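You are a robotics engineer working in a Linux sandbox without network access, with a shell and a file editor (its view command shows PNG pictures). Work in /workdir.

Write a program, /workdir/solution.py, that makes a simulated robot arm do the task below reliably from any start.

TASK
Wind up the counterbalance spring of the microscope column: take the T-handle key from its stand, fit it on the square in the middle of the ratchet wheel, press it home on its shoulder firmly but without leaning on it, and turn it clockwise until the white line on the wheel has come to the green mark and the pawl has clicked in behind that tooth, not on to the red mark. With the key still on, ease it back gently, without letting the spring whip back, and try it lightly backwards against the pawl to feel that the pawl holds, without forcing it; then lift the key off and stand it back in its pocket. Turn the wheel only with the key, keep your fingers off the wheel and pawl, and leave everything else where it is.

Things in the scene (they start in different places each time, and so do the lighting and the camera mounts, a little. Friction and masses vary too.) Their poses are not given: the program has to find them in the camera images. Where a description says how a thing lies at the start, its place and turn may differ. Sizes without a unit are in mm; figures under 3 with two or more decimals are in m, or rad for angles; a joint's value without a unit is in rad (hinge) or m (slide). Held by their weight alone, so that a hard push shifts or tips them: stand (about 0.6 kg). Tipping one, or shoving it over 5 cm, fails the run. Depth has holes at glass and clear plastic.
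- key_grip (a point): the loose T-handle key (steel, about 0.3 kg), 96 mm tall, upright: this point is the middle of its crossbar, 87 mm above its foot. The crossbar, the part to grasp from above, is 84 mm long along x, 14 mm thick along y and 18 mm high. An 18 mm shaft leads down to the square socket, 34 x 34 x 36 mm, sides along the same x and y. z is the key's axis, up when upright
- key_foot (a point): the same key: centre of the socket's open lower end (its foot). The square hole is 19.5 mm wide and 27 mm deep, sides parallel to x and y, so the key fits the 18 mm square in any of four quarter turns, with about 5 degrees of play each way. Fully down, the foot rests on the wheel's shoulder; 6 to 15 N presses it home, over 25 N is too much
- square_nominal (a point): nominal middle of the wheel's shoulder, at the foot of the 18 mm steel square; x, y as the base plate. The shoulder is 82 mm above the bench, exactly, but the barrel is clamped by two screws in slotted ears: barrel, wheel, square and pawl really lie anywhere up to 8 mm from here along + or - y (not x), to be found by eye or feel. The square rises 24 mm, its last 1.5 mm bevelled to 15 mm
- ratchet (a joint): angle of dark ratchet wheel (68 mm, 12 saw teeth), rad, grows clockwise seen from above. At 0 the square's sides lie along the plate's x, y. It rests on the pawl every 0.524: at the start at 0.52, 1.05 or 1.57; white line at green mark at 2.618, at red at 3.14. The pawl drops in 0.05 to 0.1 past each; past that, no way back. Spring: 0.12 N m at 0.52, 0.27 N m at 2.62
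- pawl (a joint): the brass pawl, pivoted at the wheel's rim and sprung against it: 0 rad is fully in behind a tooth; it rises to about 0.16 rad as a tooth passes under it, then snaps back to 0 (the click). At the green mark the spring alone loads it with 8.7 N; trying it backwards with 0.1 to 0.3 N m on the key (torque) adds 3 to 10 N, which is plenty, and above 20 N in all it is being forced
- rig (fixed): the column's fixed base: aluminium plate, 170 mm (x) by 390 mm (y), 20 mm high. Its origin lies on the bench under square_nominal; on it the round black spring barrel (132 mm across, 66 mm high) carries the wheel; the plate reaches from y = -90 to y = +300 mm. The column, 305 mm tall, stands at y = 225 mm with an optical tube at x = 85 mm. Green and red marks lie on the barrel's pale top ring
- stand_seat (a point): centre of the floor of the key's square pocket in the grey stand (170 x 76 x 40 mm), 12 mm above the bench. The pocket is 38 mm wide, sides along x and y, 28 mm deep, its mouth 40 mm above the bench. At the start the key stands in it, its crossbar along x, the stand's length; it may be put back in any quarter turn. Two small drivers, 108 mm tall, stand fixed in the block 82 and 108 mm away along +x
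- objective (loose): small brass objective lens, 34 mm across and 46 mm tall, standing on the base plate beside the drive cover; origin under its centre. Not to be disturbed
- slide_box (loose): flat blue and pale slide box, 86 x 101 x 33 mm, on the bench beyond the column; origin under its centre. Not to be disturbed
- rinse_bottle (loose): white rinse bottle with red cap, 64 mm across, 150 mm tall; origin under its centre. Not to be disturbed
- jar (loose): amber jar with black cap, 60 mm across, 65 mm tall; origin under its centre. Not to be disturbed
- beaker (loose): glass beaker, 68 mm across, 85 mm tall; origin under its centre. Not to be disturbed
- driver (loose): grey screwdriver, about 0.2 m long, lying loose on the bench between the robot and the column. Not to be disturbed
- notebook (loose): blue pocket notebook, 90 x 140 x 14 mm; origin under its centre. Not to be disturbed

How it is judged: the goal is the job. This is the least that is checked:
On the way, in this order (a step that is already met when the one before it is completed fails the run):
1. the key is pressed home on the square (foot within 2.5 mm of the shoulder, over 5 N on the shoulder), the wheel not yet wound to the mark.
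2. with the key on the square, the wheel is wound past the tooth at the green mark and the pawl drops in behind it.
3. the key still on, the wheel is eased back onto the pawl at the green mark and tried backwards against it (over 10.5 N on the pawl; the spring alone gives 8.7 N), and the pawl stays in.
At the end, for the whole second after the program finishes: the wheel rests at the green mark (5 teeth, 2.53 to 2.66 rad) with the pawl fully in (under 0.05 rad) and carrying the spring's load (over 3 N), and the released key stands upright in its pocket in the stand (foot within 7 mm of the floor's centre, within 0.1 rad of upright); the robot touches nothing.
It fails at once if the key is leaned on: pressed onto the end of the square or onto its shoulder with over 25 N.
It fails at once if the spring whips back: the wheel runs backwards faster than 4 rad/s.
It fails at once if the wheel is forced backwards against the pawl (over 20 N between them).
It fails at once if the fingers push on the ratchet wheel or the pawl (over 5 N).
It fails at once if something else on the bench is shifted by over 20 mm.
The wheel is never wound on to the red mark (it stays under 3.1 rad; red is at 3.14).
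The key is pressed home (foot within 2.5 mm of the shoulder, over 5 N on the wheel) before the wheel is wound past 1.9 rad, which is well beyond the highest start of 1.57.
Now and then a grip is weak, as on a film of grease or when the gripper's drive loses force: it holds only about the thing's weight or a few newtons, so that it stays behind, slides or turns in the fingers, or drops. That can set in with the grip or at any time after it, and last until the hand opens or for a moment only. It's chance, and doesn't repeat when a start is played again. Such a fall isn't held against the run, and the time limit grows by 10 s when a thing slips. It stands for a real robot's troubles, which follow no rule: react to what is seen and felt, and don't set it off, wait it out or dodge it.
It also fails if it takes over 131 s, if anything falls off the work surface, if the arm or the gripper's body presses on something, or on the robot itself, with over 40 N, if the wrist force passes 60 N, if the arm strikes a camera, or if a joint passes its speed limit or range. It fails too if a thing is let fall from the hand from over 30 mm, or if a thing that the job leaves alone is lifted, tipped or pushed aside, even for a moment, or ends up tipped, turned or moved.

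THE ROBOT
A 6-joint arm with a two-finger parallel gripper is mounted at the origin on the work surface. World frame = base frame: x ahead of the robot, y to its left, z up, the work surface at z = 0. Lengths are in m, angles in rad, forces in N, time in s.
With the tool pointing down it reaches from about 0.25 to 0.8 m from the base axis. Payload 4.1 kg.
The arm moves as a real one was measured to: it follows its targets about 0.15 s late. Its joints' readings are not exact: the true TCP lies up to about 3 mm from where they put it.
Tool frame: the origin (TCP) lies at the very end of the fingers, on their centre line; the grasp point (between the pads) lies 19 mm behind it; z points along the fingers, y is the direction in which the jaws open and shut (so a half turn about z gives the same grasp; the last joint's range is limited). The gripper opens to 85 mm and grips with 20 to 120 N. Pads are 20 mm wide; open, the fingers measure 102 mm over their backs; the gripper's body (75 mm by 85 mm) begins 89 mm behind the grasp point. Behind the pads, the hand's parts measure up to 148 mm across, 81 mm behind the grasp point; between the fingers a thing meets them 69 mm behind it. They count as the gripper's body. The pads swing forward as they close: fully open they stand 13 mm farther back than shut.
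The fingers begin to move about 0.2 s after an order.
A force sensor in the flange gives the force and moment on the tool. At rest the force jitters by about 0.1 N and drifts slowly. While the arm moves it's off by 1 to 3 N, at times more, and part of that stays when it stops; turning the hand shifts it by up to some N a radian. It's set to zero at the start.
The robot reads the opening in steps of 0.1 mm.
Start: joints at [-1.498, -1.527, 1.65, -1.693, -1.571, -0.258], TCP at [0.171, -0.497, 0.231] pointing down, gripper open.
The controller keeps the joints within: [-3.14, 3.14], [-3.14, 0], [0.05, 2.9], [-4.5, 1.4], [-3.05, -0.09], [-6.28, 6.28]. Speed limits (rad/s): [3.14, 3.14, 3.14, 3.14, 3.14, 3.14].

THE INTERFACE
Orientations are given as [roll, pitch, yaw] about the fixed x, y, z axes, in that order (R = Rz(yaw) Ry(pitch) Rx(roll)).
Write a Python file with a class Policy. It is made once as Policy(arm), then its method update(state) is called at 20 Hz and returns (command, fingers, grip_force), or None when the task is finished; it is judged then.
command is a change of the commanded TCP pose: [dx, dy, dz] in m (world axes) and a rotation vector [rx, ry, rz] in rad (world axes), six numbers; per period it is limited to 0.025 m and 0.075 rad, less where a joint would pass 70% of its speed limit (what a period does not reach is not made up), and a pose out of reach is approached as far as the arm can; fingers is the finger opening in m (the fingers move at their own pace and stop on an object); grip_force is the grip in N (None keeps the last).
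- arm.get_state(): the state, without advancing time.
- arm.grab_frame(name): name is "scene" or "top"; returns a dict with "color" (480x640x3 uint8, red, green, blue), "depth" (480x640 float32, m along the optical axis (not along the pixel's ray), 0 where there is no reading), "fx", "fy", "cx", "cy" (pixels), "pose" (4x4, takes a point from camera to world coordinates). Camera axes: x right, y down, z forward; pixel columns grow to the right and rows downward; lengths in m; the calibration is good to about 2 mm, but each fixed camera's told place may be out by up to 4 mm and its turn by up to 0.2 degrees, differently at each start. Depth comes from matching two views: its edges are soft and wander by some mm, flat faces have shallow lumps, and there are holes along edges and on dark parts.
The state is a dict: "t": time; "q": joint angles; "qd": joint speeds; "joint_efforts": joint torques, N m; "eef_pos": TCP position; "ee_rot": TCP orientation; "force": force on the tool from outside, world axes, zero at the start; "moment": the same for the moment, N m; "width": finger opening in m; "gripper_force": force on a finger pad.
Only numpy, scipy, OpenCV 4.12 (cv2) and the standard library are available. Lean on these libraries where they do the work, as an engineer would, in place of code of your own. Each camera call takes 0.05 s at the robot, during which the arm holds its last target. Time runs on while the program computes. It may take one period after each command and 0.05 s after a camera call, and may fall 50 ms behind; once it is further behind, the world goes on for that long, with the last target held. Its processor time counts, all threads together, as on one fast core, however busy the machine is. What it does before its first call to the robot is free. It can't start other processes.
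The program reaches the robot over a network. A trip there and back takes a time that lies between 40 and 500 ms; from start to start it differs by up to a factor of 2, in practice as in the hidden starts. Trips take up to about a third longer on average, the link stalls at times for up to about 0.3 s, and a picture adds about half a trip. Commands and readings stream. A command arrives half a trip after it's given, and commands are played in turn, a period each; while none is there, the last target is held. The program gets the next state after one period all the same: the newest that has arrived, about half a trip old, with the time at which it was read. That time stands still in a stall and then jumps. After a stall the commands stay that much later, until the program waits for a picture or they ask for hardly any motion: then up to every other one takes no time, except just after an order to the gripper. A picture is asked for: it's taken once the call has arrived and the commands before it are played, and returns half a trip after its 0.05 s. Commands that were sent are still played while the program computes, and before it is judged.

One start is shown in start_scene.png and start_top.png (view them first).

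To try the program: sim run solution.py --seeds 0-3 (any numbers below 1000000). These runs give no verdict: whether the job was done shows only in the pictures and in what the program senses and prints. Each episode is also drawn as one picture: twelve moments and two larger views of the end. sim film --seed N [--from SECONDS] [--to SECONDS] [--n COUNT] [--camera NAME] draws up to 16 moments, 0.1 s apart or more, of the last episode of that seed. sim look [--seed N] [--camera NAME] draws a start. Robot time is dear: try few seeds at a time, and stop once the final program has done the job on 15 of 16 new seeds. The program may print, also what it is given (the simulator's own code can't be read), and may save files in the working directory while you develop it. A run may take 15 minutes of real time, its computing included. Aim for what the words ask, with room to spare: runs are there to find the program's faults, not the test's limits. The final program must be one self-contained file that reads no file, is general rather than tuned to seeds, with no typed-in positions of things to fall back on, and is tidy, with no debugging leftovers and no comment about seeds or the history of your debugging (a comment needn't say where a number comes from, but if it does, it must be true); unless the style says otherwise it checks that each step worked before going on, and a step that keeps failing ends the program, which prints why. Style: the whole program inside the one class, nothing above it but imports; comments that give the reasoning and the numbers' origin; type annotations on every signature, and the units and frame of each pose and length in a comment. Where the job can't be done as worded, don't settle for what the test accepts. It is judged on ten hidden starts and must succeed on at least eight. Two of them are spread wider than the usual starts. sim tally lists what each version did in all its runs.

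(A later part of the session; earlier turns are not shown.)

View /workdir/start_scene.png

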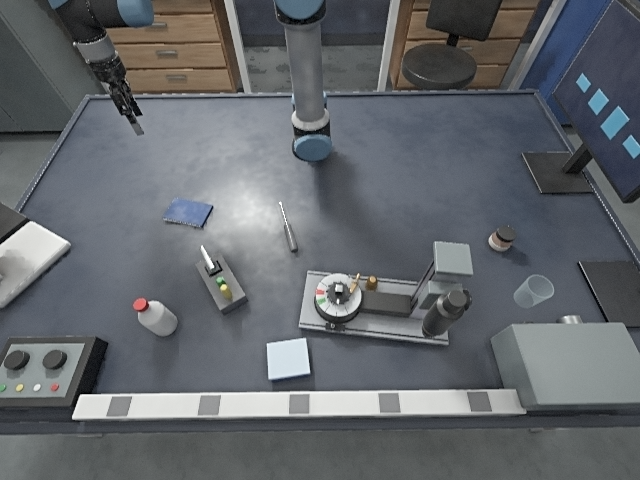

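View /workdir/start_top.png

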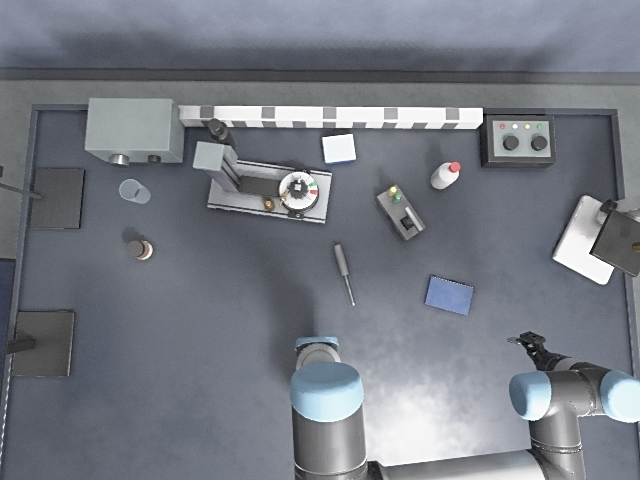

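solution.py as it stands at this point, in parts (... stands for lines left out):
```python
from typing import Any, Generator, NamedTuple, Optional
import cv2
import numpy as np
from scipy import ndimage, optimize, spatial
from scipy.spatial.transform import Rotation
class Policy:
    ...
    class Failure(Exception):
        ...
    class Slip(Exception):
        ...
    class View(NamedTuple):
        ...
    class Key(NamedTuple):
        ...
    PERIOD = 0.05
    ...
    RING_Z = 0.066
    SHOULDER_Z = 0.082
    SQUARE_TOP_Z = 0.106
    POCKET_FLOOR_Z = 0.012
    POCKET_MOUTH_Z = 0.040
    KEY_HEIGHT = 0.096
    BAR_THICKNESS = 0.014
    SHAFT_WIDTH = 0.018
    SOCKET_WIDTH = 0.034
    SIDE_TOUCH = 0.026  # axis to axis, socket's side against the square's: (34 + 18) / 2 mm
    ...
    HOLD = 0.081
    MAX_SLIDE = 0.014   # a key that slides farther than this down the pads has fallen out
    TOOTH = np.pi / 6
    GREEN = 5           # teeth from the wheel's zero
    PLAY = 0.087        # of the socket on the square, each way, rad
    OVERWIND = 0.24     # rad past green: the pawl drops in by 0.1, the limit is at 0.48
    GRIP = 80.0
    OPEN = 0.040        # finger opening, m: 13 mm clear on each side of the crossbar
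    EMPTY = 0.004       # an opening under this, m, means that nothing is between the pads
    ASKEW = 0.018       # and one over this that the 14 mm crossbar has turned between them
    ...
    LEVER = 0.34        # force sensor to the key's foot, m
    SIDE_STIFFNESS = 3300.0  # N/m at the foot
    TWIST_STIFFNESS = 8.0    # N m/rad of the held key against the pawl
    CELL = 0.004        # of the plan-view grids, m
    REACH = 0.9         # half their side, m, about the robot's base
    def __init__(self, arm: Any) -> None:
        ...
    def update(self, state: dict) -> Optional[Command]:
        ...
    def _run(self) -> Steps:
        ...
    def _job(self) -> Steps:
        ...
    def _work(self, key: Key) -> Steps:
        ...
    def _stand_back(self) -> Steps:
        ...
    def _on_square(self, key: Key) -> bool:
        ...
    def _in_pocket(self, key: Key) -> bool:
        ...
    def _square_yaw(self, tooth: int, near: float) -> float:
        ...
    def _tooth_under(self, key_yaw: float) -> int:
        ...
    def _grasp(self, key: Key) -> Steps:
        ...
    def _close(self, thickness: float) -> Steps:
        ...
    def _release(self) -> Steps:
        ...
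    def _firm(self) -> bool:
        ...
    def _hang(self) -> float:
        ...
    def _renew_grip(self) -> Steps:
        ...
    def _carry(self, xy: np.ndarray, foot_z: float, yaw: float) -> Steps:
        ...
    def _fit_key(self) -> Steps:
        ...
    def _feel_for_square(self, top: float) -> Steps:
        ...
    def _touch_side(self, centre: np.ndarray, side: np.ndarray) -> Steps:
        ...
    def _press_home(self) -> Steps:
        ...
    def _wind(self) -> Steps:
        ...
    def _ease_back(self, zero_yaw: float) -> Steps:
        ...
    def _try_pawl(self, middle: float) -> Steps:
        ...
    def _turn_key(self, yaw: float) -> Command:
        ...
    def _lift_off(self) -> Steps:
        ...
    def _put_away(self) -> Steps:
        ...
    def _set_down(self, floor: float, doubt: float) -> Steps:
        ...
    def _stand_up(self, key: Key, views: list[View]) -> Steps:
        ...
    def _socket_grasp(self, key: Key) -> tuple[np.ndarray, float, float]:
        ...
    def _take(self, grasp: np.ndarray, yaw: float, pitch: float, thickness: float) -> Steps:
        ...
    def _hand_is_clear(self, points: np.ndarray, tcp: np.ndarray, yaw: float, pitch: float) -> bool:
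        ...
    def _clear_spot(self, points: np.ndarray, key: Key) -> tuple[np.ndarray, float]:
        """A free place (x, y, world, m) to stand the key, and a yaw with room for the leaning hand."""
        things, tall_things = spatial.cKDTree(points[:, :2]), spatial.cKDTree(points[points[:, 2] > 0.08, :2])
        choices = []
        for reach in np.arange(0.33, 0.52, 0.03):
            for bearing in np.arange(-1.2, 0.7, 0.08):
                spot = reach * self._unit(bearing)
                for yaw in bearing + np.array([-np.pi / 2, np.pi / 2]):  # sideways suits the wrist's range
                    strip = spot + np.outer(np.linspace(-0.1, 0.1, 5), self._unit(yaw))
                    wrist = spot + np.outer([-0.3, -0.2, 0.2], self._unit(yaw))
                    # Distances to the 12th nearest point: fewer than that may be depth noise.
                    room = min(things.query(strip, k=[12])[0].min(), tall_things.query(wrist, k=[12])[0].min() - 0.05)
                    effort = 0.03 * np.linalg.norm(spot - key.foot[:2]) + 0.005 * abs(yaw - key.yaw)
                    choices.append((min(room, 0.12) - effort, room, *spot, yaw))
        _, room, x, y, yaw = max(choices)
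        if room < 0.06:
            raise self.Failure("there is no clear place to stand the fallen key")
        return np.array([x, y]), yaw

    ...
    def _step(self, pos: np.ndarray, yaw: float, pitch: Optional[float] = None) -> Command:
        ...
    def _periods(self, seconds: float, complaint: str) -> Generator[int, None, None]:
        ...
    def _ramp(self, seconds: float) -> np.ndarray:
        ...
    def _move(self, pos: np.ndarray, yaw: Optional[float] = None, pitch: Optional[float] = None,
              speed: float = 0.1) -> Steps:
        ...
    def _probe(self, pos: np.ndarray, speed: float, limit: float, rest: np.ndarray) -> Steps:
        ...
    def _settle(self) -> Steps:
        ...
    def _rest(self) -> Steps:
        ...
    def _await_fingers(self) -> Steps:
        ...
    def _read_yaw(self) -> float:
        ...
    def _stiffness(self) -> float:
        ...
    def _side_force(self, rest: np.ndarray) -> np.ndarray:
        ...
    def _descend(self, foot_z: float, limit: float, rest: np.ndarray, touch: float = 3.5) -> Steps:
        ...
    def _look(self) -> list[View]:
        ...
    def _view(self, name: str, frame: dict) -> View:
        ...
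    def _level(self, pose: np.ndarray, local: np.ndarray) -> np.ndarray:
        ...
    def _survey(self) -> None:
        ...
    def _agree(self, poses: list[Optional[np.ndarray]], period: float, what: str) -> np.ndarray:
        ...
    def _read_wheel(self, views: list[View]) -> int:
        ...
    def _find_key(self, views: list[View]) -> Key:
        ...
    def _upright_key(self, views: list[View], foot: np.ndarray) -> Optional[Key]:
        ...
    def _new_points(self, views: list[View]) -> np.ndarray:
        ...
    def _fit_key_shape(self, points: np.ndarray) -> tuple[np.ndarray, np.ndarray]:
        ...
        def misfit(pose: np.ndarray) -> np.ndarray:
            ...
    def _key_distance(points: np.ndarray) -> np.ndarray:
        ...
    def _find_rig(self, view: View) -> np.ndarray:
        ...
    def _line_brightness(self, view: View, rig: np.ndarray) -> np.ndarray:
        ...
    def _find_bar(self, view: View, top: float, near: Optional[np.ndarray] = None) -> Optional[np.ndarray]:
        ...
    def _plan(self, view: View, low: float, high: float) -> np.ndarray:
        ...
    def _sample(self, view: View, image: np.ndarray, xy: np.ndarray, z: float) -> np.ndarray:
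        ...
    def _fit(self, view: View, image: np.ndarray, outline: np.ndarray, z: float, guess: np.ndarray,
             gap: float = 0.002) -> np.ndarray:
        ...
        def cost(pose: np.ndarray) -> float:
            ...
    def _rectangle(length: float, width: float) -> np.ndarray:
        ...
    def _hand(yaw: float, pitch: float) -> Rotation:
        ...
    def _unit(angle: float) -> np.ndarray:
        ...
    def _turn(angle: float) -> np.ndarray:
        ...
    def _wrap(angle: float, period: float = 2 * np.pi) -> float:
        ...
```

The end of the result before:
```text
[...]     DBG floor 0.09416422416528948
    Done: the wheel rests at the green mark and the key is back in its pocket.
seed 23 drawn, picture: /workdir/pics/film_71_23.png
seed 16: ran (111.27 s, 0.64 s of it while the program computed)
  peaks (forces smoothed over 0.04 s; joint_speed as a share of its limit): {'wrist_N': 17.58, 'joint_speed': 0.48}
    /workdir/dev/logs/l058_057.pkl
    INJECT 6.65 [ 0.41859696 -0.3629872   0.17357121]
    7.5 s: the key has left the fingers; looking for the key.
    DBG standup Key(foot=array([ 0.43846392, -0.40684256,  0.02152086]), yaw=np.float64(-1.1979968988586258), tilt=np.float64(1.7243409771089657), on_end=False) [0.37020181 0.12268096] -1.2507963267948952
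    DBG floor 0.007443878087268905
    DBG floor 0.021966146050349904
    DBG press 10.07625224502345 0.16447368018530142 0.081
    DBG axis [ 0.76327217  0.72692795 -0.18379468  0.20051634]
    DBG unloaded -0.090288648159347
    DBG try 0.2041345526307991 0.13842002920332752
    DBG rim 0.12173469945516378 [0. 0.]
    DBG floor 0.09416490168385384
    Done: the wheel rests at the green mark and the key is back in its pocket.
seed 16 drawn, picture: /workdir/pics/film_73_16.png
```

```bash
cd /workdir; sed -i '/DBG/d; s/np.arange(-1.2, 0.7, 0.08)/np.arange(-0.9, 0.7, 0.08)/' solution.py; sed -n 1,420p solution.py
```

```bash
cd /workdir; sleep 1; sed -n '421,$p' solution.py
```

```text
from typing import Any, Generator, NamedTuple, Optional

import cv2
import numpy as np
from scipy import ndimage, optimize, spatial
from scipy.spatial.transform import Rotation


class Policy:
    """Winds the counterbalance spring with the T-handle key and puts the key away.

    The cameras place things to a few mm; the socket has under 1 mm of play, so the square is then
    found by touch. The job is a generator that yields one command per period.
    Units are m, rad, N and N m. Poses are in the world frame unless a comment says otherwise.
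    A yaw is the direction of a thing's x axis, anticlockwise seen from above.
    """

    Command = tuple[np.ndarray, float, float]
    Steps = Generator[Command, None, Any]

    class Failure(Exception):
        """The job cannot go on."""

    class Slip(Exception):
        """The key is not held as it should be: let go, find it and grasp it afresh."""

    class View(NamedTuple):
        pose: np.ndarray    # 4x4, camera to world, levelled on the bench
        focal: np.ndarray   # (fx, fy), pixels
        centre: np.ndarray  # (cx, cy), pixels
        color: np.ndarray   # red, green, blue
        grey: np.ndarray
        world: np.ndarray   # each pixel's point, world, m; zeros without a reading
        points: np.ndarray  # Nx3, world, m: what stands on the bench within reach

    class Key(NamedTuple):
        foot: np.ndarray    # world, m
        yaw: float          # of the crossbar; of the shaft, foot to crossbar, if the key lies
        tilt: float = 0.0   # of the shaft from the vertical
        on_end: bool = False  # it lies propped on one end of its crossbar, not flat

    PERIOD = 0.05

    # Heights above the bench (world z, m) and sizes (m), from the task's description.
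    RING_Z = 0.066
    SHOULDER_Z = 0.082
    SQUARE_TOP_Z = 0.106
    POCKET_FLOOR_Z = 0.012
    POCKET_MOUTH_Z = 0.040
    KEY_HEIGHT = 0.096
    BAR_THICKNESS = 0.014
    SHAFT_WIDTH = 0.018
    SOCKET_WIDTH = 0.034
    SIDE_TOUCH = 0.026  # axis to axis, socket's side against the square's: (34 + 18) / 2 mm
    # TCP above the key's foot: the fingertips stay 3 mm above the shaft, which is thicker than
    # the crossbar and would spoil the flat grip. The pads then cover 15 mm of the crossbar.
    HOLD = 0.081
    MAX_SLIDE = 0.014   # a key that slides farther than this down the pads has fallen out

    TOOTH = np.pi / 6
    GREEN = 5           # teeth from the wheel's zero
    PLAY = 0.087        # of the socket on the square, each way, rad
    OVERWIND = 0.24     # rad past green: the pawl drops in by 0.1, the limit is at 0.48

    GRIP = 80.0
    OPEN = 0.040        # finger opening, m: 13 mm clear on each side of the crossbar
    EMPTY = 0.004       # an opening under this, m, means that nothing is between the pads
    ASKEW = 0.018       # and one over this that the 14 mm crossbar has turned between them

    # Measured by pushing the held key sideways against the square.
    LEVER = 0.34        # force sensor to the key's foot, m
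    SIDE_STIFFNESS = 3300.0  # N/m at the foot
    TWIST_STIFFNESS = 8.0    # N m/rad of the held key against the pawl

    CELL = 0.004        # of the plan-view grids, m
    REACH = 0.9         # half their side, m, about the robot's base

    def __init__(self, arm: Any) -> None:
        self.arm = arm
        self.state = arm.get_state()
        self.pos = np.array(self.state["eef_pos"], float)  # commanded TCP, world, m
        self.yaw = float(self.state["ee_rot"][2])          # commanded, not wrapped
        self.pitch = 0.0                                   # commanded lean of the wrist towards the yaw
        self.home = self.pos.copy()                        # here the arm hides nothing from the cameras
        self.opening = self.OPEN
        self.held_width: Optional[float] = None            # opening (m) when the key was last grasped
        self.hold = self.HOLD                              # TCP above the key's foot at that grasp, m
        self.camera_poses: dict[str, np.ndarray] = {}

        self.background: list[Policy.View] = []  # the bench at the start
        self.rigs: list[np.ndarray] = []         # each camera's reading of the rig, as from _find_rig
        self.square = np.zeros(2)       # the square's axis as the cameras see it, world, m
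        self.rig_yaw = 0.0
        self.tooth = 0                  # where the wheel rests, in teeth from its zero
        self.pocket = np.zeros(3)       # x, y (world, m) and yaw of the key as it stood at the start
        self.tried = False              # the pawl has been felt to hold at the green mark
        # The square's axis in the arm's own readings (world, m), then the TCP's offset from the
        # key's axis (hand's yaw frame, m). Both are learnt while turning.
        self.axis = np.zeros(4)
        self.axis_cov = np.zeros((4, 4))
        self.pocket_grip = True         # the key lies in the hand as it did when taken from the pocket
        self.free = np.zeros(9)         # readings with the key hanging free, as from _rest
        self.script = self._run()

    def update(self, state: dict) -> Optional[Command]:
        self.state = state
        return next(self.script, None)

    # ------------------------------------------------------------------ the job

    def _run(self) -> Steps:
        try:
            yield from self._job()
            print("Done: the wheel rests at the green mark and the key is back in its pocket.")
        except self.Failure as why:
            print(f"Stopped: {why}.")

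    def _job(self) -> Steps:
        """Takes up the job from wherever the key is seen, until the cameras show it finished."""
        self._survey()
        key = self.Key(np.r_[self.pocket[:2], self.POCKET_FLOOR_Z], self.pocket[2])
        views = self.background
        for _ in range(6):
            try:
                yield from self._stand_up(key, views) if key.tilt else self._work(key)
            except self.Slip as why:
                print(f"{self.state['t']:.1f} s: {why}; looking for the key.")
            yield from self._stand_back()
            views = self._look()
            key = self._find_key(views)
            if self._on_square(key):
                self.tooth = self._tooth_under(key.yaw)
            elif np.linalg.norm(key.foot[:2] - self.square) > 0.1:  # else it may hide the white line
                self.tooth = self._read_wheel(views)
            if self.tooth > self.GREEN:
                raise self.Failure("the wheel is past the green mark")
            self.tried = self.tried and self.tooth == self.GREEN
            if self.tried and self._in_pocket(key):
                return
        raise self.Failure("six attempts did not finish the job")

    def _work(self, key: Key) -> Steps:
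        """Does what is left of the job, starting from the upright key."""
        on_square = self._on_square(key)
        self.pocket_grip = self._in_pocket(key)
        if self.pocket_grip:
            self.pocket = np.r_[key.foot[:2], key.yaw]
        yield from self._grasp(key)
        if not self.tried and not on_square:
            on_square = yield from self._fit_key()
        if not self.tried and on_square:
            yield from self._press_home()
            green_yaw = yield from self._wind()
            yield from self._try_pawl(green_yaw)
            self.tried = True
        if on_square:
            yield from self._lift_off()
        yield from self._put_away()

    def _stand_back(self) -> Steps:
        """Lets go, backs off along the fingers and clears the cameras' view."""
        yield from self._release()
        yield from self._move(self.pos - 0.04 * self._hand(self.yaw, self.pitch).as_matrix()[:, 2], speed=0.2)
        yield from self._move([*self.pos[:2], max(self.pos[2], self.home[2])], pitch=0.0, speed=0.25)
        yield from self._move(self.home, speed=0.35)

    def _on_square(self, key: Key) -> bool:
        return not key.tilt and np.linalg.norm(key.foot - [*self.square, self.SHOULDER_Z]) < 0.010

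    def _in_pocket(self, key: Key) -> bool:
        return not key.tilt and np.linalg.norm(key.foot - [*self.pocket[:2], self.POCKET_FLOOR_Z]) < 0.020

    def _square_yaw(self, tooth: int, near: float) -> float:
        """Of the four yaws at which the key fits with the wheel at `tooth`, the one closest to `near`."""
        return near + self._wrap(self.rig_yaw - tooth * self.TOOTH - near, np.pi / 2)

    def _tooth_under(self, key_yaw: float) -> int:
        """The key hides the white line, but its yaw tells the tooth last reckoned from its neighbours."""
        return min(range(self.tooth - 1, self.tooth + 2), key=lambda n: abs(self._square_yaw(n, key_yaw) - key_yaw))

    # ------------------------------------------------------------------ holding the key

    def _grasp(self, key: Key) -> Steps:
        """Grasps the crossbar of the upright key from above."""
        yaw = self._wrap(key.yaw, np.pi)  # leaves the last joint room for the whole winding
        self.opening, self.hold = self.OPEN, self.HOLD
        grasp = key.foot + [0, 0, self.HOLD]
        yield from self._move([*grasp[:2], max(grasp[2] + 0.05, 0.19)], yaw, speed=0.35)
        yield from self._move(grasp, speed=0.15)
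        rest = yield from self._rest()
        yield from self._close(self.BAR_THICKNESS)
        if self._on_square(key):  # the square cannot give way to the cameras' error, so the hand must
            yield from self._move(self.pos + [*(self._side_force(rest) / self.SIDE_STIFFNESS), 0])

    def _close(self, thickness: float) -> Steps:
        """Closes the fingers on a part of the key that is `thickness` (m) thick."""
        for _ in range(3):
            self.opening = 0.0
            yield from self._await_fingers()
            if not self.EMPTY < self.state["width"] < thickness + 0.004:
                raise self.Slip("the fingers did not close on the key as planned")
            if self._firm():
                self.held_width = self.state["width"]
                return
            print(f"{self.state['t']:.1f} s: the grip is weak; gripping again.")
            yield from self._release()
        raise self.Failure("the gripper does not reach its force")

    def _release(self) -> Steps:
        self.held_width = None
        if self.opening == 0.0:
            self.opening = max(self.OPEN, self.state["width"] + 0.028)
            yield from self._await_fingers()

    def _firm(self) -> bool:
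        return self.state["gripper_force"] > 0.8 * self.GRIP

    def _hang(self) -> float:
        """How far the key's foot is below the TCP, m; the most it can be if the grip is weak.

        The pads sink in more as they cover less of the crossbar: measured, the opening falls by
        0.16 mm for each mm that the key slides down.
        """
        slide = (self.held_width - self.state["width"]) / 0.16 if self._firm() else self.MAX_SLIDE
        return self.hold + float(np.clip(slide, 0.0, self.MAX_SLIDE))

    def _renew_grip(self) -> Steps:
        """With the key down on the square, grips it again if it has slid or is held weakly."""
        if self._hang() > self.HOLD + 0.004:
            print(f"{self.state['t']:.1f} s: the grip has given; gripping again.")
            yield from self._release()
            yield from self._move([*self.pos[:2], self.SHOULDER_Z + self.HOLD])
            yield from self._close(self.BAR_THICKNESS)

    def _carry(self, xy: np.ndarray, foot_z: float, yaw: float) -> Steps:
        """Takes the key over whatever stands in the way, to hang with its foot at (xy, foot_z), world, m."""
        points = self.background[0].points
        path = xy - self.pos[:2]
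        along = np.clip((points[:, :2] - self.pos[:2]) @ path / max(path @ path, 1e-6), 0, 1)
        near = np.linalg.norm(points[:, :2] - self.pos[:2] - np.outer(along, path), axis=1) < 0.05
        # The square is the least to clear; what is above 0.17 m is the arm or the column, off the path.
        tallest = points[near & (points[:, 2] < 0.17), 2].max(initial=self.SQUARE_TOP_Z)
        high = tallest + self.HOLD + self.MAX_SLIDE + 0.004
        yield from self._move([*self.pos[:2], max(high, self.pos[2])], speed=0.15)
        yield from self._move([*xy, self.pos[2]], yaw, speed=0.25)
        yield from self._move([*xy, min(foot_z + self._hang() + 0.006, self.pos[2])], speed=0.12)
        yield from self._move([*xy, foot_z + self._hang()], speed=0.02)

    # ------------------------------------------------------------------ fitting the key

    def _fit_key(self) -> Steps:
        """Carries the key to the square and lowers it to just above the shoulder; False if it won't go."""
        # The least turn from the grasp lets the cameras' and the arm's errors cancel best.
        yaw = self._square_yaw(self.tooth, self.yaw)
        yield from self._carry(self.square, self.SQUARE_TOP_Z + 0.004, yaw)
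        for tries_left in (2, 1, 0):
            rest = yield from self._rest()
            # Sliding in over the bevel was measured to take up to about 8 N.
            top = yield from self._descend(self.SQUARE_TOP_Z - 0.004, 14.0, rest, touch=9.0)
            if top is None:
                break
            if not (tries_left and (yield from self._feel_for_square(top))):
                print(f"{self.state['t']:.1f} s: the key does not go onto the square; putting it back.")
                return False
        centre = self.pos[:2] + self._side_force(rest) / self.SIDE_STIFFNESS
        if not (yield from self._probe([*centre, self.SHOULDER_Z + self._hang() + 0.004], 0.015, 10.0, rest)):
            raise self.Slip("the key binds on the square")
        return True

    def _feel_for_square(self, top: float) -> Steps:
        """Touches two sides of the square with the outside of the socket; True if both were felt.

        `top` is the TCP's height with the key on the square's end (world z, m). The key ends up
        just above that, over the square's axis.
        """
        # The two sides that face away from the pawl, which sits towards the plate's (-x, +y).
        away = self._unit(self.rig_yaw - np.pi / 3)
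        first, second = (side * np.copysign(1, side @ away) for side in self._turn(self.yaw).T)
        clear = self.SIDE_TOUCH + 0.010  # more than the cameras and the arm can be out
        above, beside = top + 0.004, top - 0.007
        centre = self.pos[:2]
        yield from self._move([*centre, above])
        yield from self._move([*(centre + clear * first), above])
        yield from self._move([*self.pos[:2], beside], speed=0.05)
        centre = yield from self._touch_side(centre, first)
        if centre is not None:
            for corner in (0.030 * first, 0.030 * first + clear * second, clear * second):
                yield from self._move([*(centre + corner), beside])
            centre = yield from self._touch_side(centre, second)
        if centre is not None:
            yield from self._move([*(centre + 0.029 * second), beside])
            yield from self._move([*self.pos[:2], above], speed=0.05)
            yield from self._move([*centre, above])
        return centre is not None

    def _touch_side(self, centre: np.ndarray, side: np.ndarray) -> Steps:
        """Feels for the square's face whose outward normal is `side`.

        Returns `centre` (world, m) corrected along that normal, or None if nothing was felt.
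        """
        rest = yield from self._rest()
        for _ in self._periods(15.0, "the arm does not advance towards the square"):
            here, force = self.state["eef_pos"][:2], self._side_force(rest) @ side
            distance = (here - centre) @ side
            if force > 0.7:
                return centre + side * (distance + force / self.SIDE_STIFFNESS - self.SIDE_TOUCH)
            if distance < self.SIDE_TOUCH - 0.012:
                return None
            # The target leads the reading by 2 mm at most, which is under 7 N however late that is.
            lead = (here - self.pos[:2]) @ side
            yield self._step(self.pos - np.r_[side, 0] * np.clip(0.002 - lead, 0, 0.0002), self.yaw)

    def _press_home(self) -> Steps:
        """Presses the key on the shoulder with about 10 N, then takes the weight off again."""
        yield from self._renew_grip()
        yield from self._move([*self.pos[:2], max(self.pos[2], self.SHOULDER_Z + self._hang() + 0.002)])
        rest = yield from self._rest()
        seat = yield from self._descend(self.SHOULDER_Z - 0.004, 10.5, rest)
        if seat is None or seat - self._hang() > self.SHOULDER_Z + 0.0035:
            raise self.Slip("the key did not meet the shoulder where it should")
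        for _ in range(4):
            force = (yield from self._rest())[2] - rest[2]
            if 8.0 < force < 13.0:
                break
            yield from self._move(self.pos - [0, 0, (10.5 - force) / self._stiffness()])
        else:
            raise self.Slip("the key could not be pressed home")
        yield from self._move(self.pos + [0, 0, force / self._stiffness() + 0.0004])

    # ------------------------------------------------------------------ winding

    def _wind(self) -> Steps:
        """Winds past the green tooth and eases back onto the pawl.

        Returns the hand's yaw in the middle of the socket's play with the wheel at the green mark.
        """
        self.free = yield from self._rest()
        # At first the key may sit 3 mm off along its crossbar; across it the pads centre it.
        self.axis = np.r_[self.pos[:2], 0.0, 0.0]
        spread = np.block([[np.eye(2), -self._turn(self.yaw)], [np.zeros((2, 2)), np.eye(2)]])
        self.axis_cov = spread @ np.diag([0.0005, 0.0005, 0.003, 0.0005]) ** 2 @ spread.T

        first_tooth, start = self.tooth, self.yaw
        zero_yaw = self._square_yaw(self.tooth, self.yaw) + self.tooth * self.TOOTH
        green_yaw = zero_yaw - self.GREEN * self.TOOTH
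        end = green_yaw - self.PLAY - self.OVERWIND
        for share in self._ramp(1.5 * (start - end) / 0.6):
            if self.state["width"] > self.ASKEW:
                break
            # The last tooth that the pawl has dropped in behind, 0.1 rad after it at the latest.
            self.tooth = max(first_tooth, int((zero_yaw - self._read_yaw() - self.PLAY - 0.1) / self.TOOTH))
            yield self._turn_key(start + share * (end - start))
        else:
            self.tooth = self.GREEN
        for _ in range(14):  # until the readings have caught up
            yield self._turn_key(self.yaw)

        unloaded = yield from self._ease_back(zero_yaw)
        if abs(unloaded + self.PLAY - green_yaw) > 0.12 or self.state["width"] > self.ASKEW:
            raise self.Slip("the pawl did not take the load at the green mark")
        return unloaded + self.PLAY

    def _ease_back(self, zero_yaw: float) -> Steps:
        """Turns back slowly until the pawl takes the spring's load; returns the yaw at which it did.

        zero_yaw is the hand's yaw for the wheel's zero. The torque reading drifts as the hand
        turns, so the sign of the pawl is a sudden fall, by over half the spring's torque.
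        """
        lowest = max(self.tooth - 1, 1)
        trail = []
        for _ in self._periods(12.0, "the wheel could not be eased back"):
            yaw, torque = self._read_yaw(), self.state["moment"][2]
            trail.append((yaw, torque))
            before = np.median([m for y, m in trail if y > yaw - 0.09][:5])
            spring = np.interp(zero_yaw - yaw, [0.52, 2.62], [0.12, 0.27])
            if before - torque > 0.6 * spring or yaw > zero_yaw - lowest * self.TOOTH - self.PLAY:
                return yaw
            # The target leads by at most half of the play, so the key cannot run into the pawl.
            yield self._turn_key(float(np.clip(yaw + self.PLAY, self.yaw, self.yaw + 0.008)))

    def _try_pawl(self, middle: float) -> Steps:
        """Turns the key backwards with about 0.2 N m; `middle` is the yaw in the middle of the play."""
        for share in np.linspace(self.yaw, middle + 0.05, 8):
            yield self._turn_key(share)
        rest = yield from self._rest()
        for _ in self._periods(10.0, "the pawl was not felt"):
            if rest[5] - self.state["moment"][2] > 0.08:
                break
            if self._read_yaw() > middle + self.PLAY + 0.15:
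                yield from self._move(self.pos, middle)
                raise self.Slip("the key met no resistance backwards")
            # A lead of 0.015 rad is 0.12 N m more at most.
            yield self._step(self.pos, float(np.clip(self._read_yaw() + 0.015, self.yaw, self.yaw + 0.002)))
        for _ in range(4):
            torque = rest[5] - (yield from self._rest())[5]
            if torque > 0.14:
                break
            yield self._step(self.pos, self.yaw + (0.19 - torque) / self.TWIST_STIFFNESS)
        yield from self._move(self.pos, middle)
        if torque <= 0.14:
            raise self.Slip("the backward torque did not hold")

    def _turn_key(self, yaw: float) -> Command:
        """One step to the given yaw, about the square's axis rather than the hand's.

        A Kalman filter learns both axes from where the TCP would have to be for no side force.
        """
        model = np.c_[np.eye(2), self._turn(self._read_yaw())]
        unstrained = self.state["eef_pos"][:2] + self._side_force(self.free) / self.SIDE_STIFFNESS
        self.axis_cov[:2, :2] += np.eye(2) * 0.0001 ** 2
        gain = self.axis_cov @ model.T @ np.linalg.inv(model @ self.axis_cov @ model.T + np.eye(2) * 0.002 ** 2)
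        self.axis += gain @ (unstrained - model @ self.axis)
        self.axis_cov -= gain @ model @ self.axis_cov
        return self._step([*(self.axis[:2] + self._turn(yaw) @ self.axis[2:]), self.pos[2]], yaw)

    # ------------------------------------------------------------------ putting the key away

    def _lift_off(self) -> Steps:
        """Draws the key straight up until its foot is 4 mm above the square."""
        yield from self._renew_grip()
```

```text
        if not (yield from self._probe(self.pos + [0, 0, 0.028], 0.035, 20.0, (yield from self._rest()))):
            raise self.Slip("the key binds on the square")

    def _put_away(self) -> Steps:
        """Stands the key in its pocket; if it lands on the rim, tries the places around, likeliest first."""
        yaw = self._wrap(self.pocket[2], np.pi)
        # The pocket leaves 2 mm each way, so a 3 mm grid (stand's frame, m) cannot miss it. In the
        # grip that it was taken with, the key can be out only across its crossbar, where the pads moved it.
        offsets = np.mgrid[-2:3, -2:3].reshape(2, -1).T * 0.003
        weights = [2.2, 1.0] if self.pocket_grip else [1.1, 1.0]
        yield from self._carry(self.pocket[:2], self.POCKET_MOUTH_Z + 0.004, yaw)
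        for offset in offsets[np.linalg.norm(offsets * weights, axis=1).argsort()]:
            yield from self._move([*(self.pocket[:2] + self._turn(yaw) @ offset), self.pos[2]])
            rim = yield from self._descend(self.POCKET_MOUTH_Z - 0.004, 14.0, (yield from self._rest()), touch=5.0)
            if rim is None:
                break
            yield from self._move([*self.pos[:2], rim + 0.0015])
        else:
            raise self.Failure("the key does not go into its pocket")
        yield from self._set_down(self.POCKET_FLOOR_Z, 0.0035)

    def _set_down(self, floor: float, doubt: float) -> Steps:
        """Lowers the key until it stands on a surface at `floor` (world z), give or take `doubt`, m."""
        yield from self._move([*self.pos[:2], floor + self._hang() + doubt], speed=0.04)
        seat = yield from self._descend(floor - doubt - 0.002, 14.0, (yield from self._rest()))
        if seat is None:
            raise self.Slip("the key was not felt to stand")
        yield from self._move([*self.pos[:2], seat])

    # ------------------------------------------------------------------ a key that has fallen over

    def _stand_up(self, key: Key, views: list[View]) -> Steps:
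        """Takes the lying key by the flats of its socket and stands it on a clear part of the bench.

        The hand leans towards the crossbar as it grasps and the other way as it sets the key down,
        so it shares the quarter turn between the two and never comes near the bench.
        """
        points = np.vstack([view.points for view in views])
        # Leave out the arm: its base, and all that is high up except the column.
        ceiling = np.where(np.linalg.norm(points[:, :2] - self.square, axis=1) < 0.3, 0.32, 0.2)
        points = points[(points[:, 2] < ceiling) & (np.linalg.norm(points[:, :2], axis=1) > 0.2)]
        axes = Rotation.from_euler("zxz", [key.on_end * np.pi / 2, key.tilt, key.yaw + np.pi / 2]).as_matrix()
        others = points[self._key_distance((points - key.foot) @ axes) > 0.012]
        spot, yaw = self._clear_spot(others, key)

        if not self._hand_is_clear(others, *self._socket_grasp(key)):
            # No room to lean here: first lift it straight up by the shaft and lay it in the open.
            grasp = key.foot + 0.054 * axes[:, 2] - [0, 0, 0.006]
            if not self._hand_is_clear(others, grasp, key.yaw, 0.0):
                raise self.Failure("the fallen key lies where the hand cannot get at it")
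            yield from self._take(grasp, key.yaw, 0.0, self.SHAFT_WIDTH)
            # Its lowest point is a corner of the socket or of the crossbar (centre, half sizes; key's frame).
            self.hold = grasp[2] - key.foot[2] - min(
                axes[2, 2] * centre - np.abs(axes[2]) @ half
                for centre, half in ((0.018, [0.017, 0.017, 0.018]), (0.087, [0.042, 0.007, 0.009])))
            yield from self._move([*spot, 0.18], yaw, speed=0.3)
            yield from self._move([*spot, self.hold + 0.02], speed=0.2)
            yield from self._set_down(0.0, 0.008)
            yield from self._release()
            # How the key's sizes make it rest on the bench: its foot's height (m) and its tilt.
            foot_z, tilt = (0.016, 1.26) if key.on_end else (0.022, 1.735)
            key = self.Key(np.r_[spot - 0.054 * np.sin(tilt) * self._unit(yaw), foot_z], yaw, tilt, key.on_end)
            yield from self._move([*spot, 0.07], speed=0.2)

        grasp, _, lean = self._socket_grasp(key)
        yield from self._take(grasp, key.yaw, lean, self.SOCKET_WIDTH)
        self.hold = 0.018
        yield from self._move([*spot, 0.18], yaw, speed=0.3)
        yield from self._move([*spot, 0.04], pitch=lean - key.tilt, speed=0.2)
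        yield from self._set_down(0.0, 0.008)

    def _socket_grasp(self, key: Key) -> tuple[np.ndarray, float, float]:
        """TCP (world, m), yaw and pitch for the lying key's socket, the fingers 1 rad off its shaft.

        The fingertips go 10 mm past a point 23 mm up the axis, which keeps them about 5 mm off
        the bench, both as the key lies and as it stands.
        """
        lean = key.tilt - 1.0
        socket = key.foot + self._hand(key.yaw, key.tilt).apply([0, 0, -0.023])
        return socket + self._hand(key.yaw, lean).apply([0, 0, 0.010]), key.yaw, lean

    def _take(self, grasp: np.ndarray, yaw: float, pitch: float, thickness: float) -> Steps:
        """Comes down on the lying key, grasps it with the TCP at `grasp` (world, m) and lifts it."""
        self.opening = thickness + 0.020
        yield from self._move([*grasp[:2], min(self.pos[2], 0.18)], yaw, speed=0.35)
        yield from self._move(grasp + [0, 0, 0.04], pitch=pitch, speed=0.2)
        if not (yield from self._probe(grasp, 0.03, 8.0, (yield from self._rest()))):
            raise self.Slip("the fingers met something on the way to the fallen key")
        yield from self._settle()
        yield from self._close(thickness)
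        yield from self._move([*grasp[:2], 0.18], pitch=0.0, speed=0.2)

    def _hand_is_clear(self, points: np.ndarray, tcp: np.ndarray, yaw: float, pitch: float) -> bool:
        """Whether the hand, opened for the socket, meets none of the points at tcp (both world, m)."""
        x, y, z = self._hand(yaw, pitch).inv().apply(points - tcp).T
        # Half sizes of the hand by distance behind the TCP: fingers, their links, the body, the wrist.
        behind = [0.0, 0.04, 0.05, 0.09, 0.10, 0.20, 0.25]
        inside = ((z < 0) & (np.abs(x) < np.interp(-z, behind, [0.012, 0.012, 0.02, 0.02, 0.045, 0.045, 0.08]))
                  & (np.abs(y) < np.interp(-z, behind, [0.037, 0.04, 0.055, 0.074, 0.074, 0.074, 0.12])))
        return inside.sum() < 8  # soft depth edges leave a few stray points

    def _clear_spot(self, points: np.ndarray, key: Key) -> tuple[np.ndarray, float]:
        """A free place (x, y, world, m) to stand the key, and a yaw with room for the leaning hand."""
        things, tall_things = spatial.cKDTree(points[:, :2]), spatial.cKDTree(points[points[:, 2] > 0.08, :2])
        choices = []
        for reach in np.arange(0.33, 0.52, 0.03):
            for bearing in np.arange(-0.9, 0.7, 0.08):
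                spot = reach * self._unit(bearing)
                for yaw in bearing + np.array([-np.pi / 2, np.pi / 2]):  # sideways suits the wrist's range
                    strip = spot + np.outer(np.linspace(-0.1, 0.1, 5), self._unit(yaw))
                    wrist = spot + np.outer([-0.3, -0.2, 0.2], self._unit(yaw))
                    # Distances to the 12th nearest point: fewer than that may be depth noise.
                    room = min(things.query(strip, k=[12])[0].min(), tall_things.query(wrist, k=[12])[0].min() - 0.05)
                    effort = 0.03 * np.linalg.norm(spot - key.foot[:2]) + 0.005 * abs(yaw - key.yaw)
                    choices.append((min(room, 0.12) - effort, room, *spot, yaw))
        _, room, x, y, yaw = max(choices)
        if room < 0.06:
            raise self.Failure("there is no clear place to stand the fallen key")
        return np.array([x, y]), yaw

    # ------------------------------------------------------------------ motion and touch

    def _step(self, pos: np.ndarray, yaw: float, pitch: Optional[float] = None) -> Command:
        """The command that takes the commanded TCP to pos (world, m), yaw and pitch."""
        if self.held_width is not None and self.state["width"] < self.EMPTY:
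            raise self.Slip("the key has left the fingers")
        pitch = self.pitch if pitch is None else pitch
        turn = self._hand(yaw, pitch) * self._hand(self.yaw, self.pitch).inv()
        change = np.r_[pos - self.pos, turn.as_rotvec()]
        self.pos, self.yaw, self.pitch = np.array(pos, float), yaw, pitch
        return change, self.opening, self.GRIP

    def _periods(self, seconds: float, complaint: str) -> Generator[int, None, None]:
        """Counts the periods of a loop that must end within `seconds`."""
        yield from range(round(seconds / self.PERIOD))
        raise self.Failure(complaint)

    def _ramp(self, seconds: float) -> np.ndarray:
        """Shares of a smooth move, one per period; its top speed is 1.5 times its mean."""
        share = np.linspace(0, 1, max(int(seconds / self.PERIOD) + 1, 3) + 1)[1:]
        return share * share * (3 - 2 * share)

    def _move(self, pos: np.ndarray, yaw: Optional[float] = None, pitch: Optional[float] = None,
              speed: float = 0.1) -> Steps:
        """Straight move of the TCP to pos (world, m), at up to `speed` (m/s)."""
        start, start_yaw, start_pitch = self.pos, self.yaw, self.pitch
        shift = pos - start
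        turn = 0.0 if yaw is None else yaw - start_yaw
        lean = 0.0 if pitch is None else pitch - start_pitch
        # The wrist makes up the turn, the lean and the base's swing together. Over 2.2 rad/s the
        # controller would cut the commands short, and the commanded pose would be lost track of.
        swing = abs(np.arctan2(pos[1], pos[0]) - np.arctan2(start[1], start[0]))
        seconds = max(np.linalg.norm(shift) / speed, abs(turn) / 1.2, (abs(turn) + 1.6 * abs(lean) + swing) / 1.6)
        nearest = min(0.32, np.hypot(*start[:2]), np.hypot(*pos[:2]))
        for share in self._ramp(1.5 * seconds):
            point = start + share * shift
            point[:2] *= max(1.0, nearest / np.hypot(*point[:2]))  # goes round the base, not close by it
            yield self._step(point, start_yaw + share * turn, start_pitch + share * lean)

    def _probe(self, pos: np.ndarray, speed: float, limit: float, rest: np.ndarray) -> Steps:
        """Like _move, where no contact is expected: if the vertical force strays from `rest` by
        `limit` newtons, it goes back to where that was read and returns False."""
        start = self.pos
        for share in self._ramp(1.5 * np.linalg.norm(pos - start) / speed):
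            if abs(self.state["force"][2] - rest[2]) > limit:
                yield from self._move(self.state["eef_pos"])
                return False
            yield self._step(start + share * (pos - start), self.yaw)
        return True

    def _settle(self) -> Steps:
        """Waits until the readings show the arm at rest after all that was commanded."""
        since = self.state["t"]
        trail = []
        for _ in self._periods(4.0, "the arm does not come to rest at its target"):
            yield self._step(self.pos, self.yaw)
            now, here = self.state["t"], self.state["eef_pos"]
            trail.append((now, here))
            before = [pos for t, pos in trail if t <= now - 0.12]
            # 0.65 s is the longest trip plus the arm's lag.
            if (now - since > 0.65 and before and np.linalg.norm(here - before[-1]) < 0.00008
                    and np.linalg.norm(here - self.pos) < 0.004):
                return

    def _rest(self) -> Steps:
        """Settles, then returns the mean force, moment and TCP position (world) as nine numbers."""
        yield from self._settle()
        readings = []
        for _ in range(4):
            readings.append(np.r_[self.state["force"], self.state["moment"], self.state["eef_pos"]])
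            yield self._step(self.pos, self.yaw)
        return np.mean(readings, axis=0)

    def _await_fingers(self) -> Steps:
        """Waits until the fingers have moved and stopped again."""
        start = self.state["width"]
        trail = []
        for _ in range(50):
            yield self._step(self.pos, self.yaw)
            now, width = self.state["t"], self.state["width"]
            trail.append((now, width))
            before = [w for t, w in trail if t <= now - 0.15]
            if abs(width - start) > 0.003 and before and abs(width - before[-1]) < 0.0002:
                return

    def _read_yaw(self) -> float:
        """The hand's yaw as last read, unwrapped like the commanded one."""
        return self.yaw + self._wrap(self.state["ee_rot"][2] - self.yaw)

    def _stiffness(self) -> float:
        """Vertical stiffness at the key, N/m: measured as 14 N/mm at 0.45 m reach and 8 at 0.71 m."""
        return 5100.0 / np.linalg.norm(self.pos[:2]) ** 1.3

    def _side_force(self, rest: np.ndarray) -> np.ndarray:
        """Horizontal force on the key's foot (world), from the moment, which drifts far less."""
        moment = self.state["moment"] - rest[3:6]
        return np.array([-moment[1], moment[0]]) / self.LEVER

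    def _descend(self, foot_z: float, limit: float, rest: np.ndarray, touch: float = 3.5) -> Steps:
        """Lowers the key until it touches and returns the TCP's height there (world z, m), or None
        once the foot is down to foot_z. `rest` is from _rest, with the key hanging free.

        The readings come half a second late, so a force threshold alone would overshoot. The target
        is kept only so far below the reading as gives `limit` newtons, even if the link stalls.
        """
        sag = self.pos[2] - rest[8]
        lead = limit / self._stiffness()
        for _ in self._periods(20.0, "the key neither goes down nor is felt to touch"):
            here = self.state["eef_pos"][2] + sag
            force = self.state["force"][2] - rest[2]
            if force > touch:
                return here
            if here < foot_z + (self._hang() if self._firm() else self.hold):
                return here if force > 4.0 else None  # a weak grip slides before `touch` is reached
            yield self._step([*self.pos[:2], np.clip(here - lead, self.pos[2] - lead / 8, self.pos[2])], self.yaw)

    # ------------------------------------------------------------------ vision

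    def _look(self) -> list[View]:
        return [self._view(name, self.arm.grab_frame(name)) for name in ("top", "scene")]

    def _view(self, name: str, frame: dict) -> View:
        depth = frame["depth"]
        focal, centre = np.array([frame["fx"], frame["fy"]]), np.array([frame["cx"], frame["cy"]])
        rows, columns = np.indices(depth.shape)
        local = np.dstack([(np.dstack([columns, rows]) - centre) / focal * depth[..., None], depth])
        if name not in self.camera_poses:
            self.camera_poses[name] = self._level(frame["pose"], local[::3, ::3][depth[::3, ::3] > 0])
        pose = self.camera_poses[name]
        world = local @ pose[:3, :3].T + pose[:3, 3]
        world[depth == 0] = 0.0
        standing = (world[..., 2] > 0.008) & (np.hypot(world[..., 0], world[..., 1]) < self.REACH)
        color = frame["color"].astype(np.float32)
        return self.View(pose, focal, centre, color, color.mean(axis=2), world, world[standing])

    def _level(self, pose: np.ndarray, local: np.ndarray) -> np.ndarray:
        """Corrects a camera's tilt and height so that the bench it sees lies at z = 0."""
        pose = np.array(pose)
        for band in (0.015, 0.005):
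            points = local @ pose[:3, :3].T + pose[:3, 3]
            bench = points[(np.abs(points[:, 2]) < band) & (points[:, 0] > 0)
                           & (np.hypot(points[:, 0], points[:, 1]) < 0.85)]
            plane = np.c_[bench[:, :2] - pose[:2, 3], np.ones(len(bench))]
            slope_x, slope_y, offset = np.linalg.lstsq(plane, bench[:, 2], rcond=None)[0]
            pose[:3, :3] = Rotation.from_rotvec([-slope_y, slope_x, 0]).as_matrix() @ pose[:3, :3]
            pose[2, 3] -= offset
        return pose

    def _survey(self) -> None:
        """Finds the rig, the wheel's tooth and the key; averaging the two cameras halves their errors."""
        self.background = self._look()
        self.rigs = [self._find_rig(view) for view in self.background]
        rig = self._agree(self.rigs, 2 * np.pi, "the rig")
        self.square, self.rig_yaw = rig[:2], rig[2]
        self.tooth = self._read_wheel(self.background)
        if not 1 <= self.tooth <= 3:
            raise self.Failure("the wheel's white line is not at a starting tooth")
        top = self.POCKET_FLOOR_Z + self.KEY_HEIGHT
        self.pocket = self._agree([self._find_bar(view, top) for view in self.background], np.pi, "the key")

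    def _agree(self, poses: list[Optional[np.ndarray]], period: float, what: str) -> np.ndarray:
        """Mean of the cameras' (x, y, yaw) of a thing, world, m; its yaw repeats after `period`."""
        seen = np.array([pose for pose in poses if pose is not None])
        if len(seen) == 0:
            raise self.Failure(f"{what} was not found")
        seen[:, 2] = seen[0, 2] + self._wrap(seen[:, 2] - seen[0, 2], period)
        if np.ptp(seen[:, :2], axis=0).max() > 0.02 or np.ptp(seen[:, 2]) > 0.15:
            raise self.Failure(f"the cameras disagree about {what}")
        return seen.mean(axis=0)

    def _read_wheel(self, views: list[View]) -> int:
        """The tooth (0 to 6) at which the white line points."""
        return int(np.argmax(sum(self._line_brightness(view, rig) for view, rig in zip(views, self.rigs))))

    def _find_key(self, views: list[View]) -> Key:
        """Looks in the pocket, on the square, and then among all that is new on the bench."""
        for foot in ([*self.pocket[:2], self.POCKET_FLOOR_Z], [*self.square, self.SHOULDER_Z]):
            key = self._upright_key(views, np.array(foot))
            if key is not None:
                return key
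        foot, axes = self._fit_key_shape(self._new_points(views))
        shaft = axes[:, 2]
        if shaft[2] > 0.97:
            # It stands on the bench, the base plate, the stand, the barrel or the square's end.
            levels = np.array([0.0, 0.020, self.POCKET_MOUTH_Z, self.RING_Z, self.SQUARE_TOP_Z])
            key = self._upright_key(views, np.r_[foot[:2], levels[np.abs(levels - foot[2]).argmin()]])
            if key is not None:
                return key
        elif abs(shaft[2]) < 0.7 and np.abs(axes[2, :2]).min() < 0.5:  # lying, two flats roughly upright
            on_end = bool(abs(axes[2, 0]) > abs(axes[2, 1]))
            return self.Key(foot, np.arctan2(shaft[1], shaft[0]), np.arccos(shaft[2]), on_end)
        raise self.Failure("the key has come to rest in a way that it cannot be grasped")

    def _upright_key(self, views: list[View], foot: np.ndarray) -> Optional[Key]:
        """The key, if it stands with its foot near `foot` (world, m)."""
        bars = [self._find_bar(view, foot[2] + self.KEY_HEIGHT, foot[:2]) for view in views]
        if all(bar is None for bar in bars):
            return None
        x, y, yaw = self._agree(bars, np.pi, "the key")
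        return self.Key(np.array([x, y, foot[2]]), yaw)

    def _new_points(self, views: list[View]) -> np.ndarray:
        """The largest cluster of points (world, m) that stand above the bench as it was at the start."""
        found = []
        for view, before in zip(views, self.background):
            height = view.world[..., 2]
            # The widening keeps wandering depth edges out; the upper limit keeps the arm out.
            new = (height - cv2.dilate(before.world[..., 2], np.ones((3, 3))) > 0.008) & (height < 0.21)
            found.append(view.world[cv2.morphologyEx(new.astype(np.uint8), cv2.MORPH_OPEN, np.ones((2, 2))) > 0])
        points = np.vstack(found)
        reach = np.linalg.norm(points[:, :2], axis=1)
        points = points[(points[:, 2] > 0.008) & (reach > 0.2) & (reach < self.REACH)]
        near = spatial.cKDTree(points).query_ball_point(points, 0.06, return_length=True) if len(points) else [0]
        if max(near) < 60:
            raise self.Failure("the key is nowhere to be seen")
        middle = points[np.linalg.norm(points - points[np.argmax(near)], axis=1) < 0.06].mean(axis=0)
        return points[np.linalg.norm(points - middle, axis=1) < 0.075]

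    def _fit_key_shape(self, points: np.ndarray) -> tuple[np.ndarray, np.ndarray]:
        """Fits the key's surface to points; returns its foot (world, m) and its axes as columns."""
        points = points[::len(points) // 250 + 1]
        middle = np.array([0, 0, self.KEY_HEIGHT / 2])

        def misfit(pose: np.ndarray) -> np.ndarray:
            return self._key_distance((points - pose[:3]) @ Rotation.from_rotvec(pose[3:]).as_matrix() + middle)

        # Start flat, on end and upright, each in six directions; the points are on its upper side.
        starts = [Rotation.from_euler("zxz", [roll, tilt, yaw]).as_rotvec()
                  for roll, tilt in ((0.0, 1.735), (np.pi / 2, 1.26), (0.0, 0.0)) for yaw in np.arange(6) * np.pi / 3]
        fits = [optimize.least_squares(misfit, np.r_[points.mean(axis=0) - [0, 0, 0.008], start], loss="soft_l1",
                                       f_scale=0.002, x_scale=[0.03] * 3 + [1] * 3, ftol=1e-3, max_nfev=25)
                for start in starts]
        best = min(fits, key=lambda fit: fit.cost)
        if np.median(np.abs(best.fun)) > 0.003:
            raise self.Failure("what is new on the bench does not look like the key")
        axes = Rotation.from_rotvec(best.x[3:]).as_matrix()
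        return best.x[:3] - axes @ middle, axes

    @staticmethod
    def _key_distance(points: np.ndarray) -> np.ndarray:
        """Signed distance (m) to the key's surface from points in its own frame, origin at the foot."""
        x, y, z = points.T
        parts = [np.c_[np.abs(x) - 0.017, np.abs(y) - 0.017, np.abs(z - 0.018) - 0.018],  # socket
                 np.c_[np.hypot(x, y) - 0.009, np.abs(z - 0.057) - 0.030],                 # shaft
                 np.c_[np.abs(x) - 0.042, np.abs(y) - 0.007, np.abs(z - 0.087) - 0.009]]  # crossbar
        return np.min([np.linalg.norm(np.maximum(part, 0), axis=1) + np.minimum(part.max(axis=1), 0)
                       for part in parts], axis=0)

    def _find_rig(self, view: View) -> np.ndarray:
        """The square's axis (x, y, world, m) and the base plate's yaw."""
        # The barrel's top is a ring at its own height, with the wheel above it and nothing around.
        radius = np.hypot(*np.mgrid[-22:23, -22:23]) * self.CELL
        hub, ring, outside = (band / band.sum() for band in (
            radius < 0.030, (radius > 0.038) & (radius < 0.064), (radius > 0.072) & (radius < 0.088)))
        score = (cv2.filter2D(self._plan(view, 0.060, 0.073), -1, ring - outside - hub / 2)
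                 + cv2.filter2D(self._plan(view, 0.073, 0.110), -1, hub / 2))
        xy = np.array(np.unravel_index(score.argmax(), score.shape)) * self.CELL - self.REACH
        if score.max() < 0.8:  # 1.5 would be a perfect match
            raise self.Failure("the spring barrel was not found")
        # The pale ring, 60 mm in radius as measured in the pictures, gives the axis.
        angles = np.linspace(0, 2 * np.pi, 120, endpoint=False)
        circle = self._unit(angles).T
        xy = self._fit(view, view.grey, np.c_[0.060 * circle, circle], self.RING_Z, np.r_[xy, 0.0])[:2]
        # The green mark is 60 degrees clockwise of the plate's x; the plate's long edges refine that.
        red, green, blue = np.moveaxis(view.color, 2, 0)
        greenness = self._sample(view, green - np.maximum(red, blue), xy + 0.050 * circle, self.RING_Z)
        yaw = angles[ndimage.uniform_filter1d(greenness, 5, mode="wrap").argmax()] + np.pi / 3
        plate = self._fit(view, np.clip(view.world[..., 2], 0.002, 0.018), self._rectangle(0.170, 0.390), 0.010,
                          np.r_[xy + 0.105 * self._unit(yaw + np.pi / 2), yaw], gap=0.005)
        return np.r_[xy, plate[2]]

    def _line_brightness(self, view: View, rig: np.ndarray) -> np.ndarray:
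        """Brightness of the wheel where its white line would be at 0 to 6 teeth."""
        radii = np.linspace(0.021, 0.028, 5)
        return np.array([
            self._sample(view, view.grey, rig[:2] + np.outer(radii, self._unit(angle)), 0.080).mean()
            for angle in rig[2] + np.pi / 2 - self.TOOTH * np.arange(7)])

    def _find_bar(self, view: View, top: float, near: Optional[np.ndarray] = None) -> Optional[np.ndarray]:
        """The (x, y, yaw) of a level crossbar whose top is at height `top`, world, m; None if there is none.

        It is sought within 20 mm of `near` if that is given, and otherwise above the stand's block.
        """
        labels, _ = ndimage.label(self._plan(view, top - 0.010, top + 0.010), np.ones((3, 3)))
        block = ndimage.uniform_filter(self._plan(view, self.POCKET_MOUTH_Z - 0.006, self.POCKET_MOUTH_Z + 0.007), 21)
        found = []
        for cells in ndimage.value_indices(labels, ignore_value=0).values():
            xy = np.transpose(cells) * self.CELL - self.REACH
            if len(xy) < 30:
                continue
            middle = xy.mean(axis=0)
            _, spread, axes = np.linalg.svd(xy - middle, full_matrices=False)
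            length, width = spread * np.sqrt(12 / len(xy))  # of a rectangle with the same spread
            support = block[tuple(np.mean(cells, axis=1).astype(int))]
            placed = support > 0.25 if near is None else np.linalg.norm(middle - near) < 0.02
            if placed and 0.060 < length < 0.105 and width < 0.03:
                found.append((support, *middle, np.arctan2(axes[0, 1], axes[0, 0])))
        if not found:
            return None
        # Depth edges wander, so the bright top is fitted in the picture; it shows 1 mm undersize.
        return self._fit(view, view.grey, self._rectangle(0.083, 0.013), top, np.array(max(found)[1:]))

    def _plan(self, view: View, low: float, high: float) -> np.ndarray:
        """Plan-view grid (x by y) of where something is seen between two heights (world z, m)."""
        points = view.points[(view.points[:, 2] > low) & (view.points[:, 2] < high)]
        grid = np.zeros((round(2 * self.REACH / self.CELL) + 1,) * 2, np.float32)
        grid[tuple(np.round((points[:, :2] + self.REACH) / self.CELL).astype(int).T)] = 1
        return grid

    def _sample(self, view: View, image: np.ndarray, xy: np.ndarray, z: float) -> np.ndarray:
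        """The image's values at the world points (xy, z), m."""
        local = (np.c_[xy, np.full(len(xy), z)] - view.pose[:3, 3]) @ view.pose[:3, :3]
        pixels = local[:, :2] / local[:, 2:] * view.focal + view.centre
        return ndimage.map_coordinates(image, pixels.T[::-1], order=1, mode="nearest")

    def _fit(self, view: View, image: np.ndarray, outline: np.ndarray, z: float, guess: np.ndarray,
             gap: float = 0.002) -> np.ndarray:
        """Places an outline at height z so that the image is highest `gap` inside it against `gap` outside.

        The outline's rows are a point and its outward normal (own frame, m). `guess` and the result
        are its (x, y, yaw), world, m.
        """
        probes = np.r_[outline[:, :2] - gap * outline[:, 2:], outline[:, :2] + gap * outline[:, 2:]]
        weights = np.repeat([-1.0, 1.0], len(outline))

        def cost(pose: np.ndarray) -> float:
            return weights @ self._sample(view, image, probes @ self._turn(pose[2]).T + pose[:2], z)

        simplex = guess + np.r_[np.zeros((1, 3)), 1.5 * gap * np.diag([1, 1, 1 / np.abs(probes).max()])]
        return optimize.minimize(cost, guess, method="Nelder-Mead",
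                                 options={"initial_simplex": simplex, "xatol": 1e-4, "fatol": np.inf}).x

    @staticmethod
    def _rectangle(length: float, width: float) -> np.ndarray:
        """Outline of a rectangle (m) about its centre, with a point about every 2 mm."""
        along, across = (np.linspace(-1, 1, round(size / 0.002) + 1)[1:-1] * size / 2 for size in (length, width))
        return np.array([[x, sign * width / 2, 0, sign] for x in along for sign in (-1, 1)]
                        + [[sign * length / 2, y, sign, 0] for y in across for sign in (-1, 1)])

    @staticmethod
    def _hand(yaw: float, pitch: float) -> Rotation:
        """The tool's orientation: fingers down, the wrist leant by `pitch` towards `yaw`, jaws level."""
        return Rotation.from_euler("xyz", [np.pi, pitch, yaw])

    @staticmethod
    def _unit(angle: float) -> np.ndarray:
        return np.array([np.cos(angle), np.sin(angle)])

    @staticmethod
    def _turn(angle: float) -> np.ndarray:
        return np.array([[np.cos(angle), -np.sin(angle)], [np.sin(angle), np.cos(angle)]])

    @staticmethod
    def _wrap(angle: float, period: float = 2 * np.pi) -> float:
        return (angle + period / 2) % period - period / 2
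```

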